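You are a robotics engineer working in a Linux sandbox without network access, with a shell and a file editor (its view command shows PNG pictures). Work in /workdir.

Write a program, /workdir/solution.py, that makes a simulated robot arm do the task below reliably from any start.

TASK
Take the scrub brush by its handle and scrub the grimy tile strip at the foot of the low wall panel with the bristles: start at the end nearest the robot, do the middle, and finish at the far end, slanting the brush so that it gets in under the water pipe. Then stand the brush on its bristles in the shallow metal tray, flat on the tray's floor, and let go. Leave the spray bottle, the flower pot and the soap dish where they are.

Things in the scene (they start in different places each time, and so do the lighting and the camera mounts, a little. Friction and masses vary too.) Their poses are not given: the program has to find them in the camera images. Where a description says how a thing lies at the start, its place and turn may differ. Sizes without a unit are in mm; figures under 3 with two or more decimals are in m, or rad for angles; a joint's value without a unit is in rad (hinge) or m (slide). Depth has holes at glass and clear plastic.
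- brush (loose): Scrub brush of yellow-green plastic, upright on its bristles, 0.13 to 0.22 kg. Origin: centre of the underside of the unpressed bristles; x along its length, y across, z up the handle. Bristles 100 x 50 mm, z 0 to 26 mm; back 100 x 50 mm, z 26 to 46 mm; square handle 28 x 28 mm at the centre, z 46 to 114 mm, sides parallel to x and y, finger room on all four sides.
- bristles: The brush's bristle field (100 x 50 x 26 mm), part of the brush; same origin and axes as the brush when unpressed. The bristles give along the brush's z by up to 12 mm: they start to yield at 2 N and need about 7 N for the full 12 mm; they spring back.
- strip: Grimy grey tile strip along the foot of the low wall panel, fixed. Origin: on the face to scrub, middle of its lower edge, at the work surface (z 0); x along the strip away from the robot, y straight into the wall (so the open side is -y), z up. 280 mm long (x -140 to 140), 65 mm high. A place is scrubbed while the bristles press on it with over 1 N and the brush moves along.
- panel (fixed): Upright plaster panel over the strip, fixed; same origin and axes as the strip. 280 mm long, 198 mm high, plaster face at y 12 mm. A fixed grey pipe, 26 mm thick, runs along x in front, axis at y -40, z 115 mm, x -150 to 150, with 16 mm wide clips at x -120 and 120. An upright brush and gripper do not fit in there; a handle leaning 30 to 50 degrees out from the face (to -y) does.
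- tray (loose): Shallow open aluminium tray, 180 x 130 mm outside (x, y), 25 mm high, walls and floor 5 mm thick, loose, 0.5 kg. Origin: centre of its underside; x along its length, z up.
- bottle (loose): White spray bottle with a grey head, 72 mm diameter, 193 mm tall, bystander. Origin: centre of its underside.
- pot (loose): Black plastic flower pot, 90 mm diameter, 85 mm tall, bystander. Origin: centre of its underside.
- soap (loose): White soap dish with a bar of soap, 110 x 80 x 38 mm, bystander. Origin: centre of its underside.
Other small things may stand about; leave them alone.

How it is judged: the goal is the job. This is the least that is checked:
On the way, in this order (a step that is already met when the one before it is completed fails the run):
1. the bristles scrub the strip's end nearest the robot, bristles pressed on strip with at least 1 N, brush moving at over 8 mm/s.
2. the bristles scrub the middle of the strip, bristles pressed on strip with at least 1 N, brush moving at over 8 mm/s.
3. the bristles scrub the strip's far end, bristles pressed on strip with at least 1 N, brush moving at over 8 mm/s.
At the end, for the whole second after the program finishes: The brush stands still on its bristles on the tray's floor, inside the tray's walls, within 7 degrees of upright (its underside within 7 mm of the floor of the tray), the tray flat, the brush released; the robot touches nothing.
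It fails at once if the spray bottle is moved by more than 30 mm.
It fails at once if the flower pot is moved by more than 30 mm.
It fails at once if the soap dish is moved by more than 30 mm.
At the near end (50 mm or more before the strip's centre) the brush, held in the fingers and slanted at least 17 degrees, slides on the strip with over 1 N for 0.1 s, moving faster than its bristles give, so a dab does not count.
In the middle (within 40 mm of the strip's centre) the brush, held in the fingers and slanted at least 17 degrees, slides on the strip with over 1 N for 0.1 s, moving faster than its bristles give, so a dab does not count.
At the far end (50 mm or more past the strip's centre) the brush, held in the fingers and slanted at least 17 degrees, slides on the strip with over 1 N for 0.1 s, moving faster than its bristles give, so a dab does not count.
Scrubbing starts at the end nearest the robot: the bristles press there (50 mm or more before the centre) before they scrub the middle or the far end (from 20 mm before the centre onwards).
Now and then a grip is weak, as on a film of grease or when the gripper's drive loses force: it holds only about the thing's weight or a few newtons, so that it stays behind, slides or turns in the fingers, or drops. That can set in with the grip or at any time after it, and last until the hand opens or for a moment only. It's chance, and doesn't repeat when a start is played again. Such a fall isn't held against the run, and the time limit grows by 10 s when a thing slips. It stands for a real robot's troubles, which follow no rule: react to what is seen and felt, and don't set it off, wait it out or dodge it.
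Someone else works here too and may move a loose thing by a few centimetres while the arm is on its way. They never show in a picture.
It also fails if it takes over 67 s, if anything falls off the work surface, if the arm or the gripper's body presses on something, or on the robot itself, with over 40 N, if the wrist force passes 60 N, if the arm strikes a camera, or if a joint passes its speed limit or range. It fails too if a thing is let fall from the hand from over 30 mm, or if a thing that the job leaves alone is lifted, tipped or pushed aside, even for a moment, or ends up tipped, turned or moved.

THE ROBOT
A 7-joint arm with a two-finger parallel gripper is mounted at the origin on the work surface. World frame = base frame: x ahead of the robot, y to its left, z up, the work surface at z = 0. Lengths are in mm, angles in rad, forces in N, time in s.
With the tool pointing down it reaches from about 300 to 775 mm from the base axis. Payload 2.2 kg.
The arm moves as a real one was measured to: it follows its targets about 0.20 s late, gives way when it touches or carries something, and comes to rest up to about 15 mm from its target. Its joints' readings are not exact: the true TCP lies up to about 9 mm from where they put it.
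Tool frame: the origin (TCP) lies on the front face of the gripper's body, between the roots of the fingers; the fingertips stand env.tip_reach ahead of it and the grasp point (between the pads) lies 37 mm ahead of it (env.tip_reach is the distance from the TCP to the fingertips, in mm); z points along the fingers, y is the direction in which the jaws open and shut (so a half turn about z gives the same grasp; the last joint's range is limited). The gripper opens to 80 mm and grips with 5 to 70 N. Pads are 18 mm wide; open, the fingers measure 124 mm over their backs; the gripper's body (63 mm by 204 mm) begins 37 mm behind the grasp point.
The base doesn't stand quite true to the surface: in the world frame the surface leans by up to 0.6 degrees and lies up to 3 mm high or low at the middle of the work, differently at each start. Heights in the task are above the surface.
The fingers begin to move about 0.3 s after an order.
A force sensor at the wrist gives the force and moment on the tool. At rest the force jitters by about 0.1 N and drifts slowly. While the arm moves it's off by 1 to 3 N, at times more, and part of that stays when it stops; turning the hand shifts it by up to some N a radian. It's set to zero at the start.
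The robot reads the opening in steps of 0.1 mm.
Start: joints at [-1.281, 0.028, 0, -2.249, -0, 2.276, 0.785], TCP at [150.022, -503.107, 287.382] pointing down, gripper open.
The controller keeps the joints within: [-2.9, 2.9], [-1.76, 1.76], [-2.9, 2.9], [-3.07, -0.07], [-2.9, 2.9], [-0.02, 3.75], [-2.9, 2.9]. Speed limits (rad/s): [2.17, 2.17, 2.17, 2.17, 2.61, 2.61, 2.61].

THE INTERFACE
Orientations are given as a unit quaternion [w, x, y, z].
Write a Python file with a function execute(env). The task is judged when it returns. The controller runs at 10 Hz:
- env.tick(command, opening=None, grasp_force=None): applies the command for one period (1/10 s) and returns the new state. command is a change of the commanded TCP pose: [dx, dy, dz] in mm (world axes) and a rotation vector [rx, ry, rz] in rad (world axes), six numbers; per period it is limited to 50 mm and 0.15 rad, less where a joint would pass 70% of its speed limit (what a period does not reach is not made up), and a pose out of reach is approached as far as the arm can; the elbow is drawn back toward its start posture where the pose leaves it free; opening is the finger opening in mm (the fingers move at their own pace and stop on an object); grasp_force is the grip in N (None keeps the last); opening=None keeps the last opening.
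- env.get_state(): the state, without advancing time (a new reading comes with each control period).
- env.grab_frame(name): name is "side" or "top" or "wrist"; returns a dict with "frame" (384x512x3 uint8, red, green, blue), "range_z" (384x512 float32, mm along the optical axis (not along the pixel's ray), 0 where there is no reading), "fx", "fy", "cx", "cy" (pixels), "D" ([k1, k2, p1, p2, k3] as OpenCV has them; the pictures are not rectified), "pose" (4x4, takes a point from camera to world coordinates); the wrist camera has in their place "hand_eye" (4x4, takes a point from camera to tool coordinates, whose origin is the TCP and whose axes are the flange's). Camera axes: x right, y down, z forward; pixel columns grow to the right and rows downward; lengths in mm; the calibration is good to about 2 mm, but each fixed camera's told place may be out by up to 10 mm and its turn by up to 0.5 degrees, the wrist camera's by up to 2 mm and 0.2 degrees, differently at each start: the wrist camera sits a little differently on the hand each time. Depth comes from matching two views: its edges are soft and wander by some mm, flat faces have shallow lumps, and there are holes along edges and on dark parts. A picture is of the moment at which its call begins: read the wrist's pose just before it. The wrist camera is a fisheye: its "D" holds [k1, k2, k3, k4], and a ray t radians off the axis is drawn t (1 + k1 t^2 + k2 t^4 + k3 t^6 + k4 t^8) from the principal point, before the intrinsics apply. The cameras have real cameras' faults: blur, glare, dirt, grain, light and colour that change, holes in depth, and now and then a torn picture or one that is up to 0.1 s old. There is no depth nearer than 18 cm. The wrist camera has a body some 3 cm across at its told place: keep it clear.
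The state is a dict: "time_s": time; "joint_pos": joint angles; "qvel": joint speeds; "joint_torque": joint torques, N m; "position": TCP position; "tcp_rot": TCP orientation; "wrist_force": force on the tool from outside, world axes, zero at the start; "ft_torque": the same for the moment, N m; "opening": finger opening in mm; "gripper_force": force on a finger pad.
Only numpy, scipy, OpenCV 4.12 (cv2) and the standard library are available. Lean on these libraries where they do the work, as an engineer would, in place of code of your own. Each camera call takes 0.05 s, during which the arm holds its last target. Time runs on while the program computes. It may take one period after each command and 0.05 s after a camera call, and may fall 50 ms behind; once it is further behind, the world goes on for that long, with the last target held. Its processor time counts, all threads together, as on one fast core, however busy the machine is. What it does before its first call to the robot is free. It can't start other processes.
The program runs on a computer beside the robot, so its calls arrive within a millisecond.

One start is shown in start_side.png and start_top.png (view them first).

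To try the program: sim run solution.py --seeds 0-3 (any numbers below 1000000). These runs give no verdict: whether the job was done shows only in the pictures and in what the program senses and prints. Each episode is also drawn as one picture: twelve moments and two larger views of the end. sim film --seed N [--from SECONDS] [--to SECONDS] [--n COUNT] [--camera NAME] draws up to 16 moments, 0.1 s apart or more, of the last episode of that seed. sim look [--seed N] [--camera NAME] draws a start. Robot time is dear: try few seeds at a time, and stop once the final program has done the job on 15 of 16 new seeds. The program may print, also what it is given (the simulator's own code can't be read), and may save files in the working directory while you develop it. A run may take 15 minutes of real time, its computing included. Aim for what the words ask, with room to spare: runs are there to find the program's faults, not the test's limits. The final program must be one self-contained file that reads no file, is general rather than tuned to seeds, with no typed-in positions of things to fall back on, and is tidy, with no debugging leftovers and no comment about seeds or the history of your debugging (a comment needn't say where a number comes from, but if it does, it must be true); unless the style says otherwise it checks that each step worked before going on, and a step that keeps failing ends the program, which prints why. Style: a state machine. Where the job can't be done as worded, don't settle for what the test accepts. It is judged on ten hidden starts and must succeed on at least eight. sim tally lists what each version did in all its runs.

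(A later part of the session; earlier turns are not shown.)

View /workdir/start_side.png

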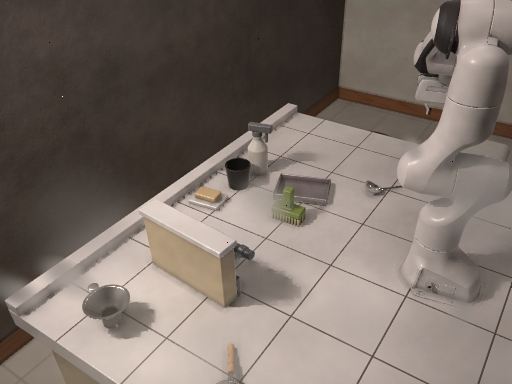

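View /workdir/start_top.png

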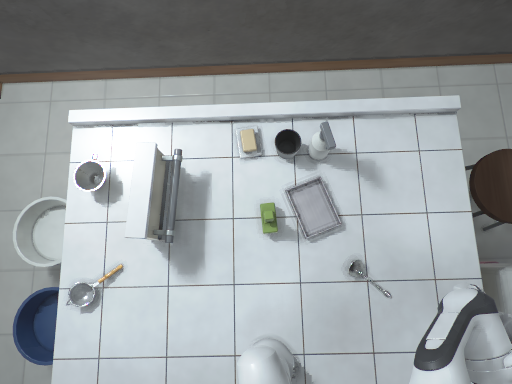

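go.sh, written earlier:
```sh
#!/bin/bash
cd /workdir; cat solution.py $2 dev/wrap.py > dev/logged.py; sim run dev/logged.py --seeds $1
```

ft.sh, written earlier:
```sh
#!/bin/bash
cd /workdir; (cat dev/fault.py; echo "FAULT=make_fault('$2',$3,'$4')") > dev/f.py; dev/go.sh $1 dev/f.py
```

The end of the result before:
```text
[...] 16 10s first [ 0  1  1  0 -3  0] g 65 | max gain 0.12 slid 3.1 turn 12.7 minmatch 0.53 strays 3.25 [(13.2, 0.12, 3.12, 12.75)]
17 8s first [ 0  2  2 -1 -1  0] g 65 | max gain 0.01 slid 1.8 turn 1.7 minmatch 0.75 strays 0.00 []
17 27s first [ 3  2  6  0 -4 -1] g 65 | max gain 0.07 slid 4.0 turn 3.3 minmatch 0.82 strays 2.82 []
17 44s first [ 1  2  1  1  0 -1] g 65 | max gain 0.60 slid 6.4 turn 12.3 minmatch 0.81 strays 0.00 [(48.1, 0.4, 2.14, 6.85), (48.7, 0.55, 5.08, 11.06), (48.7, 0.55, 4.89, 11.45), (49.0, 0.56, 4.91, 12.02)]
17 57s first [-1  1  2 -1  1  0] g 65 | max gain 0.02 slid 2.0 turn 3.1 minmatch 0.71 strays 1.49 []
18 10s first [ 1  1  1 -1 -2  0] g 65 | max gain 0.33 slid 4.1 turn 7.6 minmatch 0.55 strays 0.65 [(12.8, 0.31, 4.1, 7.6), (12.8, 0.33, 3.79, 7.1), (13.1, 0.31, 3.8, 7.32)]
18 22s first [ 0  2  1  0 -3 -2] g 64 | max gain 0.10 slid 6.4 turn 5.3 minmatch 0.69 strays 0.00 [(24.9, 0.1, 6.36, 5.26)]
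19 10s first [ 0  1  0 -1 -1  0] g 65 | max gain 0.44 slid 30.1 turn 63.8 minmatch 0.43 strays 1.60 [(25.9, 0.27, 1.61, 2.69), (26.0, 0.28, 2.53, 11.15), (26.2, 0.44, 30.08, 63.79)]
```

```bash
cd /workdir && wc -l solution.py && sed -n 1,620p solution.py
```

```bash
cd /workdir && sed -n 620,1300p solution.py
```

```bash
cd /workdir && cat dev/ed.py dev/go.sh dev/ft.sh dev/wrap.py dev/slip.py; ls dev data; sim tally
```

```text
1255 solution.py
"""Scrub the tile strip under the water pipe, then stand the brush in the tray.

A state machine (class Job) on top of three layers: perception (Picture and the
fit_* functions), a model of the scene and of the arm for clearance and reach
(Scene), and motion with feedback on the measured pose (Arm).

Lengths are in mm, forces in N, poses are 4x4 matrices.
"""
from collections import Counter, namedtuple
from enum import Enum, auto
from itertools import product

import cv2
import numpy as np
from scipy import ndimage
from scipy.optimize import least_squares
from scipy.spatial import cKDTree
from scipy.spatial.transform import Rotation

# Shapes, each in its owner's frame: a box whose edges are rounded outward by a radius.
Box = namedtuple("Box", "centre half radius", defaults=(0.0,))

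BRISTLES = Box((0, 0, 13), (50, 25, 13))
BRUSH_PLASTIC = (Box((0, 0, 36), (50, 25, 10)), Box((0, 0, 80), (14, 14, 34)))
BRUSH = BRUSH_PLASTIC + (BRISTLES,)
HANDLE_WIDTH = 28.0
BRUSH_ROUNDING = 2.1        # its rounded edges make the outline this much smaller
PANEL = (Box((0, 6, 32.5), (140, 6, 32.5)),         # strip
         Box((0, 36, 93), (140, 24, 93)),           # wall
         Box((0, 36, 192), (143, 30, 6)),           # cap
         Box((0, -40, 115), (140, 0, 0), 13),       # pipe
         Box((-120, -14, 115), (4, 26, 2), 4),      # clips
         Box((120, -14, 115), (4, 26, 2), 4))
CAP_Y, CAP_Z = 36.0, 198.0
TRAY = Box((0, 0, 12.5), (90, 65, 12.5))
TRAY_WALL = 5.0
HAND = (Box((0, 0, -33), (17, 94, 25), 8),          # gripper body
        Box((0, 0, -62), (12, 12, 4), 20),          # its coupling
        Box((0, 0, -95), (15, 78, 10), 12),         # plug and spur at the flange
        Box((0, 0, -160), (14, 14, 60), 32))        # wrist barrel
CAMERA_RADIUS = 20.0
ROBOT_BASE = Box((-20, 0, 160), (40, 20, 130), 85)
GRASP_POINT = 37.0

# Arm: modified Denavit-Hartenberg rows (a, d, alpha), flange to TCP, joint ranges.
LINKS = ((0, 333, 0), (0, 0, -90), (0, 316, 90), (82.5, 0, 90),
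         (-82.5, 384, -90), (0, 0, 90), (88, 0, 90))
TOOL_LENGTH = 173.0
JOINT_MIN = np.array([-2.9, -1.76, -2.9, -3.07, -2.9, -0.02, -2.9])
JOINT_MAX = np.array([2.9, 1.76, 2.9, -0.07, 2.9, 3.75, 2.9])
JOINT_SPEED = 0.55 * np.array([2.17] * 4 + [2.61] * 3)      # the controller clips at 0.7
WRIST_RADIUS = 58.0

PERIOD = 0.1
LAG = 0.25                  # s from a command to the reading that shows it
OPEN = 80.0
GRIP_FORCE = 65.0
SCRUB_FORCE = 6.0           # on the strip: within the bristles' travel
TOUCH_FORCE = 3.0
BUMP_FORCE = 22.0
SCRUB_SPEED = 45.0
STROKE_END = 100.0          # the brush's centre runs from -STROKE_END to STROKE_END
SHORTEST_END = 65.0         # a bystander may cut the stroke short, but not below this
SCRUB_GAP = 8.0             # from the bristles' low edge to the surface
BACK_OFF = 8.0              # from pressing on the strip to just free of it
ENTRY_GAP = 70.0            # from the bristles to the strip, clear of the pipe
RIM_CLEARANCE = 36.0        # of the brush's underside over the tray's floor, on the way in
STANDOFF = 60.0             # back from the grasp, for the last look
ROOM = 20.0                 # clearance that is wanted
TIGHT = 9.0                 # clearance that will do
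MAX_TRIES = 6

# turn: of the hand about the handle (0: jaws across the brush, 90: along it); lean: of the hand
# about its jaws' axis; height: of the pads on the brush. At the strip the brush slants out from
# the face, and may roll about the face's normal to lift the hand's far end past a bystander.
Grip = namedtuple("Grip", "turn lean height slant roll", defaults=(None, 0))
SCRUB_GRIPS = (Grip(90, -14, 94, 43), Grip(90, 0, 94, 41), Grip(90, -21, 97, 41),
               Grip(0, 0, 99, 47), Grip(90, -25, 101, 40, 10))
RIGHTING_GRIPS = tuple(Grip(turn, lean, 90) for turn in (0, 90, 180, 270)
                       for lean in (0, 20, -20, 35, -35, 50, -50, 65, -65, 80, -80))


class StepFailed(Exception):
    """A step did not do what it should."""


class Impossible(Exception):
    """The job cannot be done in this scene."""


class Slipped(StepFailed):
    """The brush has moved in the fingers or left them."""


# ---------------------------------------------------------------- geometry

def shift(x=0.0, y=0.0, z=0.0):
    pose = np.eye(4)
    pose[:3, 3] = x, y, z
    return pose


def spin(rotvec):
    pose = np.eye(4)
    pose[:3, :3] = cv2.Rodrigues(np.asarray(rotvec, float))[0]
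    return pose


def turn(axis, degrees):
    return spin(np.eye(3)["xyz".index(axis)] * np.radians(degrees))


def inv(pose):
    return np.linalg.inv(pose)


def transform(pose, points):
    return np.asarray(points) @ pose[:3, :3].T + pose[:3, 3]


def heading(pose):
    return np.degrees(np.arctan2(pose[1, 0], pose[0, 0]))


def tilt(pose):
    return np.degrees(np.arccos(np.clip(pose[2, 2], -1, 1)))


def difference(goal, start):
    """Translation and rotation vector, in world axes, that take start to goal."""
    rotation = Rotation.from_matrix(goal[:3, :3] @ start[:3, :3].T)
    return np.r_[goal[:3, 3] - start[:3, 3], rotation.as_rotvec()]


def displaced(pose, step):
    out = spin(step[3:]) @ pose
    out[:3, 3] = pose[:3, 3] + step[:3]
    return out


def span(step, mm_per_rad=300.0):
    return max(np.linalg.norm(step[:3]), mm_per_rad * np.linalg.norm(step[3:]))


def along(waypoints, fractions):
    """Poses at the given fractions of the way through the waypoints."""
    legs = [difference(b, a) for a, b in zip(waypoints, waypoints[1:])]
    marks = np.r_[0, np.cumsum([span(leg) + 1e-6 for leg in legs])]
    places = np.interp(np.asarray(fractions) * marks[-1], marks, np.arange(len(marks)))
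    starts = np.minimum(places.astype(int), len(legs) - 1)
    return [displaced(waypoints[i], legs[i] * (s - i)) for i, s in zip(starts, places)]


def length(waypoints):
    return sum(span(difference(b, a)) for a, b in zip(waypoints, waypoints[1:]))


def sampled(waypoints, spacing):
    return along(waypoints, np.linspace(0, 1, int(length(waypoints) / spacing) + 2))


SIGNS = np.array(list(product((-1, 1), repeat=3)), float)


def corners(boxes):
    return np.vstack([box.centre + SIGNS * np.add(box.half, 0.7 * box.radius) for box in boxes])


def distance(points, boxes):
    """Signed distance from each point to the nearest of the boxes."""
    nearest = np.inf
    for box in boxes:
        x, y, z = (np.abs(points - box.centre) - box.half).T
        outside = np.sqrt(np.maximum(x, 0) ** 2 + np.maximum(y, 0) ** 2 + np.maximum(z, 0) ** 2)
        inside = np.minimum(np.maximum(np.maximum(x, y), z), 0)
        nearest = np.minimum(nearest, outside + inside - box.radius)
    return nearest


def lowest(pose, boxes):
    return transform(pose, corners(boxes))[:, 2].min()


def thinned(points, count):
    return points[::len(points) // count + 1]


def hand_on_brush(grip):
    return (shift(z=grip.height) @ turn("z", grip.turn) @ turn("y", -grip.lean)
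            @ turn("x", 180) @ shift(z=-GRASP_POINT))


LINK_POSES = [turn("x", alpha) @ shift(a, 0, d) for a, d, alpha in LINKS]
FLANGE_TO_TOOL = shift(z=TOOL_LENGTH) @ turn("z", -45)


def joint_frames(joints):
    frames, pose = [], np.eye(4)
    for link, angle in zip(LINK_POSES, joints):
        pose = pose @ link @ spin((0, 0, angle))
        frames.append(pose)
    return np.array(frames)


def follow(joints, posture, poses):
    """The joints at each of the poses as the controller goes through them; None if it cannot."""
    track = []
    pull = np.array([0, 1, 1, 1, 1, 1, 0]) * 0.08
    scale = np.array([1e-3] * 3 + [1.0] * 3)
    for goal in poses:
        for _ in range(6):
            frames = joint_frames(joints)
            tool = frames[-1] @ FLANGE_TO_TOOL
            error = difference(goal, tool)
            if span(error) < 4:
                break
            axes = frames[:, :3, 2]
            jacobian = (np.c_[np.cross(axes, tool[:3, 3] - frames[:, :3, 3]), axes] * scale).T
            drift = pull * (posture - joints)
            joints = joints + drift + jacobian.T @ np.linalg.solve(
                jacobian @ jacobian.T + 1e-4 * np.eye(6), error * scale - jacobian @ drift)
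        else:
            return None
        if min((joints - JOINT_MIN).min(), (JOINT_MAX - joints).min()) < 0.1:
            return None
        track.append(joints)
    return np.array(track)


def wrist_points(joints):
    """Centres of spheres that cover the wrist's housing and the forearm next to it."""
    frames = joint_frames(joints)
    centre, forearm, across = frames[4, :3, 3], frames[4, :3, 2], frames[5, :3, 2]
    return [centre + side * across - back * forearm for side in (-70, 0, 70) for back in (0, 110)]


# -------------------------------------------------------------- perception

class Picture:
    """A colour and depth picture, with the camera's pose and each pixel's ray."""

    def __init__(self, shot, pose, rays):
        self.colour, self.depth = shot["frame"], shot["range_z"]
        self.pose, self.rays = pose, rays

    def cloud(self, mask=None, stride=1):
        """World points, without those that are smeared across the edges of things."""
        kernel = np.ones((3, 3), np.uint8)
        nearest = cv2.erode(np.where(self.depth > 0, self.depth, np.float32(1e4)), kernel)
        good = (self.depth > 0) & (cv2.dilate(self.depth, kernel) - nearest < 10 + 0.02 * self.depth)
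        if mask is not None:
            good &= mask
        some = np.s_[::stride, ::stride]
        good = good[some]
        return transform(self.pose, self.rays[some][good] * self.depth[some][good][:, None])

    def level(self, pivot, reach):
        """Turn the camera about the pivot until the surface is level; return its height."""
        points = self.cloud(stride=4) - pivot
        points = points[np.linalg.norm(points[:, :2], axis=1) < reach]
        design = np.c_[points[:, :2], np.ones(len(points))]
        plane = np.array([0, 0, -pivot[2]])
        for tolerance in (25, 10, 5, 4):
            near = np.abs(design @ plane - points[:, 2]) < tolerance
            if near.sum() < 300:
                return None
            plane = np.linalg.lstsq(design[near], points[near, 2], rcond=None)[0]
        if np.hypot(*plane[:2]) > 0.06:
            return None
        self.pose = shift(*pivot) @ spin((-plane[1], plane[0], 0)) @ shift(*-pivot) @ self.pose
        return pivot[2] + plane[2]

    def brush_mask(self):
        """The strongest yellow-green patch, or None. Glare and shade weaken the colour
        from place to place, so each pixel is weighed against the greenest near it."""
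        image = cv2.GaussianBlur(self.colour, (0, 0), 1.0).astype(np.float32)
        grey = np.median(image[::8, ::8].reshape(-1, 3), axis=0) + 1
        red, green, blue = (c * np.float32(grey.mean() / g) for c, g in zip(cv2.split(image), grey))
        chroma = green - blue
        hue = (green - red) / np.maximum(chroma, 1)         # 0 for yellow, 1 for green
        strength = chroma / (green + 12) * ((hue > 0.15) & (hue < 0.9))
        blurred = cv2.blur(strength, (7, 7))
        strength *= hue > 0.6 * np.median(hue[blurred >= 0.7 * blurred.max()])      # the bristles are yellower
        threshold = np.clip(0.5 * cv2.dilate(cv2.blur(strength, (3, 3)), np.ones((9, 9))), 0.09, 0.33)
        mask = cv2.morphologyEx((strength > threshold).astype(np.uint8), cv2.MORPH_OPEN, np.ones((3, 3)))
        labels = cv2.connectedComponents(mask)[1]
        weights = np.bincount(labels[labels > 0], strength[labels > 0] ** 2, minlength=2)
        patch = labels == max(weights.argmax(), 1)
        return patch if patch.sum() >= 80 else None


def pixel_rays(shot, fisheye):
    """For each pixel, its ray in camera axes, scaled to z = 1."""
    height, width = shot["range_z"].shape
    pixels = np.dstack(np.meshgrid(np.arange(width), np.arange(height))).astype(np.float32)
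    matrix = np.array([[shot["fx"], 0, shot["cx"]], [0, shot["fy"], shot["cy"]], [0, 0, 1]])
    undistort = cv2.fisheye.undistortPoints if fisheye else cv2.undistortPoints
    rays = undistort(pixels.reshape(-1, 1, 2), matrix, np.asarray(shot["D"], float))
    return np.dstack([rays.reshape(height, width, 2), np.ones((height, width), np.float32)])


def softened(residual, scale):
    """Residuals whose squares sum to the Cauchy loss."""
    return np.sign(residual) * scale * np.sqrt(np.log1p((residual / scale) ** 2))


def refine(residuals, pose, frame, spread, rounds=20):
    """Least-squares correction of a pose. spread gives, in mm and degrees along and
    about the frame's axes, how far the pose may be out; 0 holds it fixed."""
    spread = np.array(spread, float)
    free = spread > 0
    local = inv(frame) @ pose

    def moved(values):
        step = np.zeros(6)
        step[free] = values
        return frame @ shift(*step[:3]) @ spin(np.radians(step[3:])) @ local

    def cost(values):
        return np.r_[residuals(moved(values)), 3 * values / spread[free]]

    def slopes(values):
        here = cost(values)
        return np.array([(cost(values + 0.05 * unit) - here) / 0.05 for unit in np.eye(len(values))]).T

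    result = least_squares(cost, np.zeros(free.sum()), slopes, x_scale=10.0, ftol=2e-3, max_nfev=rounds)
    return moved(result.x), result.cost


class BrushSighting:
    """The brush's outline and depth points in one picture, to fit its pose to."""

    def __init__(self, picture, mask):
        contours = cv2.findContours(mask.astype(np.uint8), cv2.RETR_EXTERNAL, cv2.CHAIN_APPROX_NONE)[0]
        columns, rows = thinned(max(contours, key=len)[:, 0], 110).T
        self.outline = picture.rays[rows, columns, :2].astype(float)
        self.points = thinned(picture.cloud(ndimage.binary_erosion(mask, iterations=2)), 80)
        self.to_camera = inv(picture.pose)

    def outside(self, pose, box, shrink):
        """How far each outline point lies outside the silhouette of a box on the brush."""
        points = transform(self.to_camera @ pose, box.centre + SIGNS * np.subtract(box.half, shrink))
        depth = np.maximum(points[:, 2:], 10)
        flat = points[:, :2] / depth
        hull = flat[cv2.convexHull(flat.astype(np.float32), returnPoints=False)[:, 0]]
        edges = np.roll(hull, -1, axis=0) - hull
        normals = edges[:, ::-1] * (1, -1) / (np.linalg.norm(edges, axis=1, keepdims=True) + 1e-9)
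        return (self.outline @ normals.T - (hull * normals).sum(axis=1)).max(axis=1) * depth.mean()

    def outline_error(self, pose):
        """How far each outline point lies outside the plastic that the bristles leave in view,
        and whether it is a stray: outside, and not on the bristles, which can look green too."""
        error = np.minimum(*(self.outside(pose, box, BRUSH_ROUNDING) for box in BRUSH_PLASTIC))
        off_bristles = self.outside(pose, BRISTLES, 0)
        if inv(self.to_camera @ pose)[2, 3] < 2 * BRISTLES.half[2]:
            error = np.maximum(error, -off_bristles)
        return error, (error > 0) & (off_bristles > 0)

    def residuals(self, pose):
        """The outline may well fall inside the model, where the brush is hidden or dark."""
        error, _ = self.outline_error(pose)
        surface = distance(transform(inv(pose), self.points), BRUSH_PLASTIC)
        return np.r_[softened(error, np.where(error > 0, 2.2, 1.5)), 0.6 * softened(surface, 4.0)]

    def match(self, pose):
        """The share of the outline that lies on the model's edge."""
        return np.mean(np.abs(self.outline_error(pose)[0]) < 2.5)

    def strays(self, pose):
        """The share of the outline that lies where nothing of the brush should be."""
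        error, stray = self.outline_error(pose)
        return np.mean(stray & (error > 4))

    def agrees(self, pose, share):
        return self.match(pose) > share and self.strays(pose) < 0.12

    def adjust(self, pose, spread, rounds=20):
        return refine(self.residuals, pose, shift(*transform(pose, (0, 0, 46))), spread, rounds)

    def standing(self, floor):
        """Best pose for a brush that stands on its bristles."""
        centre, _, yaw = rectangle(self.points)
        return self.adjust(shift(*centre, floor) @ turn("z", yaw), (60, 60, 6, 0, 0, 60))[0]

    def resting(self, floor):
        """Best pose for a brush that may stand, lie on a side or an end, or be upside down."""
        pose = self.standing(floor)
        if self.agrees(pose, 0.8) and abs(pose[2, 3] - floor - 2) < 8:
            return pose
        centre, _, yaw = rectangle(self.points)
        fits = []
        for rest, quarter in product((np.eye(4), turn("x", 98), turn("y", 90), turn("x", 150)), range(4)):
            start = shift(*centre) @ turn("z", yaw + 90 * quarter) @ rest @ shift(z=-52)
            start = shift(z=floor - lowest(start, BRUSH)) @ start
            fits.append(self.adjust(start, (60, 60, 0, 0, 0, 60), rounds=7))
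        best = sorted(fits, key=lambda fit: fit[1])[:3]
        fits = [self.adjust(start, (30, 30, 20, 25, 25, 30)) for start, _ in best]
        return min(fits, key=lambda fit: fit[1])[0]


def rectangle(points):
    """Centre, length and direction (within 90 degrees of x) of the points' footprint."""
    centre, (a, b), angle = cv2.minAreaRect(points[:, :2].astype(np.float32))
    return np.array(centre), max(a, b), (angle + (90 if a < b else 0) + 90) % 180 - 90


class HeightMap:
    """Mean and greatest height of the points over each cell of a square of the surface."""
    CELL = 4.0

    def __init__(self, points, centre, half):
        self.origin = np.asarray(centre[:2]) - half
        size = int(2 * half / self.CELL)
        cells = np.floor((points[:, :2] - self.origin) / self.CELL).astype(int)
        inside = ((cells >= 0) & (cells < size)).all(axis=1)
        index, heights = cells[inside] @ (size, 1), points[inside, 2]
        count = np.bincount(index, minlength=size * size)
        top = np.zeros(size * size)
        np.maximum.at(top, index, heights)
        self.known = (count > 0).reshape(size, size)
        self.mean = (np.bincount(index, heights, size * size) / np.maximum(count, 1)).reshape(size, size)
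        self.top = top.reshape(size, size)

    def place(self, cells):
        return self.origin + (np.asarray(cells) + 0.5) * self.CELL


def find_panel(heights):
    """Rough pose of the panel, from its cap: the longest patch at the panel's height."""
    labels, count = ndimage.label(ndimage.binary_closing(np.abs(heights.top - CAP_Z) < 14, iterations=2))
    for label in 1 + np.argsort(-np.bincount(labels.ravel())[1:])[:3]:
        centre, size, yaw = rectangle(heights.place(np.argwhere(labels == label)))
        if 220 < size < 330:
            return shift(*centre) @ turn("z", yaw) @ shift(y=-CAP_Y)
    raise StepFailed("the panel is not to be seen")


def fit_panel(points, pose):
    local = transform(inv(pose), points)
    points = thinned(points[(local[:, 2] > 20) & (distance(local, PANEL) < 28)], 1500)
    if len(points) < 300:
        raise StepFailed("too little of the panel is to be seen")

    def error(candidate):
        return distance(transform(inv(candidate), points), PANEL)

    for scale in (10.0, 3.0):
        pose = refine(lambda p: softened(error(p), scale), pose, pose, (30, 30, 0, 0, 0, 10))[0]
    if np.median(np.abs(error(pose))) > 5:
        raise StepFailed("the panel does not match its model")
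    return pose


def find_tray(heights, yaws, rim, noise):
    """Place and match (0 to 1) of the tray: a rim, with a floor within and bare surface
    around. rim is the range of heights at which this camera shows the thin walls."""
    def likeness(low, high):
        off = np.maximum(np.maximum(low - heights.mean, heights.mean - high), 0)
        return np.where(heights.known, np.exp(-0.5 * (off / noise) ** 2), 0.4).astype(np.float32)

    layers = likeness(*rim), likeness(TRAY_WALL, TRAY_WALL + 3), likeness(-4, 1.5)
    offsets = (np.argwhere(np.ones((65, 65))) - 32) * heights.CELL
    best = -1.0, None
    for yaw in yaws:
        local = transform(turn("z", -yaw), np.c_[offsets, np.zeros(len(offsets))])
        edge = (np.abs(local[:, :2]) - TRAY.half[:2]).max(axis=1).reshape(65, 65)
        zones = np.abs(edge + TRAY_WALL / 2) < 3.5, edge < -16, np.abs(edge - 16) < 6
        match = sum(weight * cv2.filter2D(layer, -1, (zone / zone.sum()).astype(np.float32),
                                          borderType=cv2.BORDER_CONSTANT)
                    for weight, layer, zone in zip((0.5, 0.25, 0.25), layers, zones))
        if match.max() > best[0]:
            cell = np.unravel_index(match.argmax(), match.shape)
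            best = match.max(), shift(*heights.place(cell)) @ turn("z", yaw)
    return best[1], best[0]


def find_bystanders(heights, panel, tray, brush):
    """Points on whatever else stands on the surface, filled in down to the surface.
    brush is any point on the brush."""
    raised = (heights.top > 14) & (heights.top < 230)
    places = heights.place(np.moveaxis(np.indices(raised.shape), 0, -1))
    for pose, centre, half in ((panel, (0, 27), (185, 88)), (tray, (0, 0), (100, 75))):
        local = (places - pose[:2, 3]) @ pose[:2, :2]
        raised &= (np.abs(local - centre) > half).any(axis=-1)
    labels, _ = ndimage.label(ndimage.binary_closing(raised & (heights.top > 32), iterations=2))
    from_brush = np.linalg.norm(places - brush[:2], axis=-1)
    on_brush = np.isin(labels, labels[(from_brush < 20) & (labels > 0)]) & (from_brush < 90)
    raised &= ~ndimage.binary_dilation(on_brush | (from_brush < 25), iterations=4)
    labels, _ = ndimage.label(ndimage.binary_closing(raised))
    raised &= (labels > 0) & (np.bincount(labels.ravel())[labels] >= 30)
    top = ndimage.maximum_filter(heights.top * raised, size=2)[::2, ::2]
    tops = np.c_[heights.place(2 * np.argwhere(top > 0) - 0.5), top[top > 0]]
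    return np.vstack([tops[tops[:, 2] > drop] - (0, 0, drop) for drop in range(0, 230, 15)])


# ---------------------------------------------------------------- planning

class Scene:
    """Where things are, and how much room the hand and the brush have among them."""

    def __init__(self, panel, tray, bystanders, hand_eye, tip_reach):
        self.panel, self.tray, self.bystanders = panel, tray, bystanders
        self.hand = HAND + (Box(hand_eye[:3, 3], (0, 0, 0), CAMERA_RADIUS),)
        self.tip_reach = tip_reach
        grid = np.mgrid[-156:157:12, -53:70:6, 0:199:6].reshape(3, -1).T.astype(float)
        self.panel_points = grid[np.abs(distance(grid, PANEL) + 1.5) < 2.6][::2]
        grid = np.mgrid[-90:91:10, -65:66:10, 25:26].reshape(3, -1).T.astype(float)
        self.rim_points = grid[(np.abs(grid[:, :2]) == TRAY.half[:2]).any(axis=1)]

    def move_all(self, offset):
        correction = shift(*offset)
        self.panel, self.tray = correction @ self.panel, correction @ self.tray
        self.bystanders = transform(correction, self.bystanders)

    @property
    def floor(self):
        """The surface's height in the arm's readings, as last measured near the hand."""
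        return self.panel[2, 3]

    @floor.setter
    def floor(self, height):
        self.move_all((0, 0, height - self.floor))

    def register(self, panel, points):
        """Move everything along with the panel, to where the wrist camera sees it,
        and add that camera's points on the bystanders' sides."""
        self.move_all(panel[:3, 3] - self.panel[:3, 3])
        self.panel = panel
        points = points[(points[:, 2] > self.floor + 25) & (distance(transform(inv(panel), points), PANEL) > 15)]
        points = points[np.unique(points // 8 @ (1, 1e3, 1e6), return_index=True)[1]]
        near = cKDTree(self.bystanders).query(points, distance_upper_bound=16)[0] < 16
        self.bystanders = np.vstack([self.bystanders, points[near]])

    def fingers(self, opening):
        half = self.tip_reach / 2
        return tuple(Box((0, side * (opening / 2 + 11), half), (7, 7, half - 4), 4) for side in (-1, 1))

    def gap(self, tool, held, hand_among, tip_among):
        """Distance, up to twice ROOM, of the hand from one set of points, and of the fingers
        and the brush from another. held is the brush's pose in the tool frame, or None."""
        def near(points):
            points = transform(inv(tool), points)
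            return points[(np.abs(points - (0, 0, -60)) < (150, 150, 250)).all(axis=1)]

        by_tip = near(tip_among)
        gaps = [[2 * ROOM], distance(near(hand_among), self.hand),
                distance(by_tip, self.fingers(OPEN if held is None else HANDLE_WIDTH))]
        if held is not None:
            gaps.append(distance(transform(inv(held), by_tip), BRUSH))
        return np.concatenate(gaps).min()

    def everything(self):
        return np.vstack([self.bystanders, transform(self.panel, self.panel_points),
                          transform(self.tray, self.rim_points)])

    def wrist_is_clear(self, track):
        centres = np.vstack([wrist_points(joints) for joints in track])
        everything = self.everything()
        tall = cKDTree(everything[everything[:, 2] > 70])
        return min(tall.query(centres)[0].min(), centres[:, 2].min() - self.floor) > WRIST_RADIUS

    def room(self, tool, held=None, contact=False):
        """Clearance from everything. With contact, the brush may be close to the tray and the surface."""
        everything = self.everything()
        gaps = [self.gap(tool, held, everything, self.bystanders if contact else everything),
                distance(transform(tool, corners(self.hand)), (ROBOT_BASE,)).min(),
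                lowest(tool, self.hand) - self.floor]
        if held is not None and not contact:
            gaps.append(lowest(tool @ held, BRUSH) - self.floor + TIGHT)
        return min(gaps)

    def at_strip(self, grip, x, gap=0.0, height=SCRUB_GAP):
        """Pose of the slanted brush, its bristles a gap from the strip and a height over the surface."""
        slanted = turn("y", -grip.roll) @ turn("x", grip.slant)
        bristles = transform(slanted, corners((BRISTLES,)))
        return self.panel @ shift(x, -gap - bristles[:, 1].max(), height - bristles[:, 2].min()) @ slanted

    def passes(self, grip, brush_poses):
        """The least clearance from the bystanders at these poses of the held brush."""
        hand = hand_on_brush(grip)
        return min(self.gap(pose @ hand, inv(hand), self.bystanders, self.bystanders) for pose in brush_poses)

    def way_out(self, grip, x, gap):
        """Brush poses that leave the strip at x for the given gap, go back toward the
        robot as far as the bystanders require, and come out from under the pipe."""
        ways = [[self.at_strip(grip, max(x - back, -STROKE_END), out, height)
                 for back, out, height in ((BACK_OFF, gap, SCRUB_GAP), (run, gap + 3, SCRUB_GAP + 2),
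                                           (run + 50, ENTRY_GAP, SCRUB_GAP + 14))]
                for run in (40, 80, 120, 160, 200)]
        return max(ways, key=lambda way: min(self.passes(grip, sampled(way[1:], 12)), ROOM))

    def stroke_end(self, grip):
        """How far along the strip the bystanders let the brush go in this grip; None if not far enough."""
        if self.passes(grip, [self.at_strip(grip, -STROKE_END, ENTRY_GAP)]) < TIGHT:
            return None
        end = None
        for x in np.r_[-STROKE_END:40:25, 40:STROKE_END + 1:5]:
            gap = self.passes(grip, [self.at_strip(grip, x, -2), self.at_strip(grip, x - BACK_OFF, BACK_OFF - 2)])
            if gap < np.interp(x, (SHORTEST_END, SHORTEST_END + 25), (TIGHT / 2, ROOM)):
                break
            end = x
        return end if end is not None and end >= SHORTEST_END else None

    def route(self, start, goal, held, reachable):
        """Waypoints from start to goal: the simplest way that has room and is in reach."""
        middle = along([start, goal], [0.5])[0]
        inward = -np.r_[middle[:2, 3], 0] / np.linalg.norm(middle[:2, 3])
        outward, up = -self.panel[:3, 1], np.array([0, 0, 1.0])
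        detours = (30 * up, 70 * inward + 15 * up, 50 * outward + 15 * up, 130 * inward + 40 * up)
        ways = [[goal]] + [[shift(*detour) @ middle, goal] for detour in detours]
        top = max(start[2, 3], goal[2, 3])
        for rise, back in product((0, 50, 120, 220), (0, 60)):
            ways.append([shift(*(back * inward + (top + rise - pose[2, 3]) * up)) @ pose
                         for pose in (start, goal)] + [goal])
        wanted = min(ROOM, self.room(start, held) - 2, self.room(goal, held) - 2)
        best = -np.inf, None
        for way in ways:
            gap = np.inf
            for pose in sampled([start] + way, 20):
                gap = min(gap, self.room(pose, held))
```

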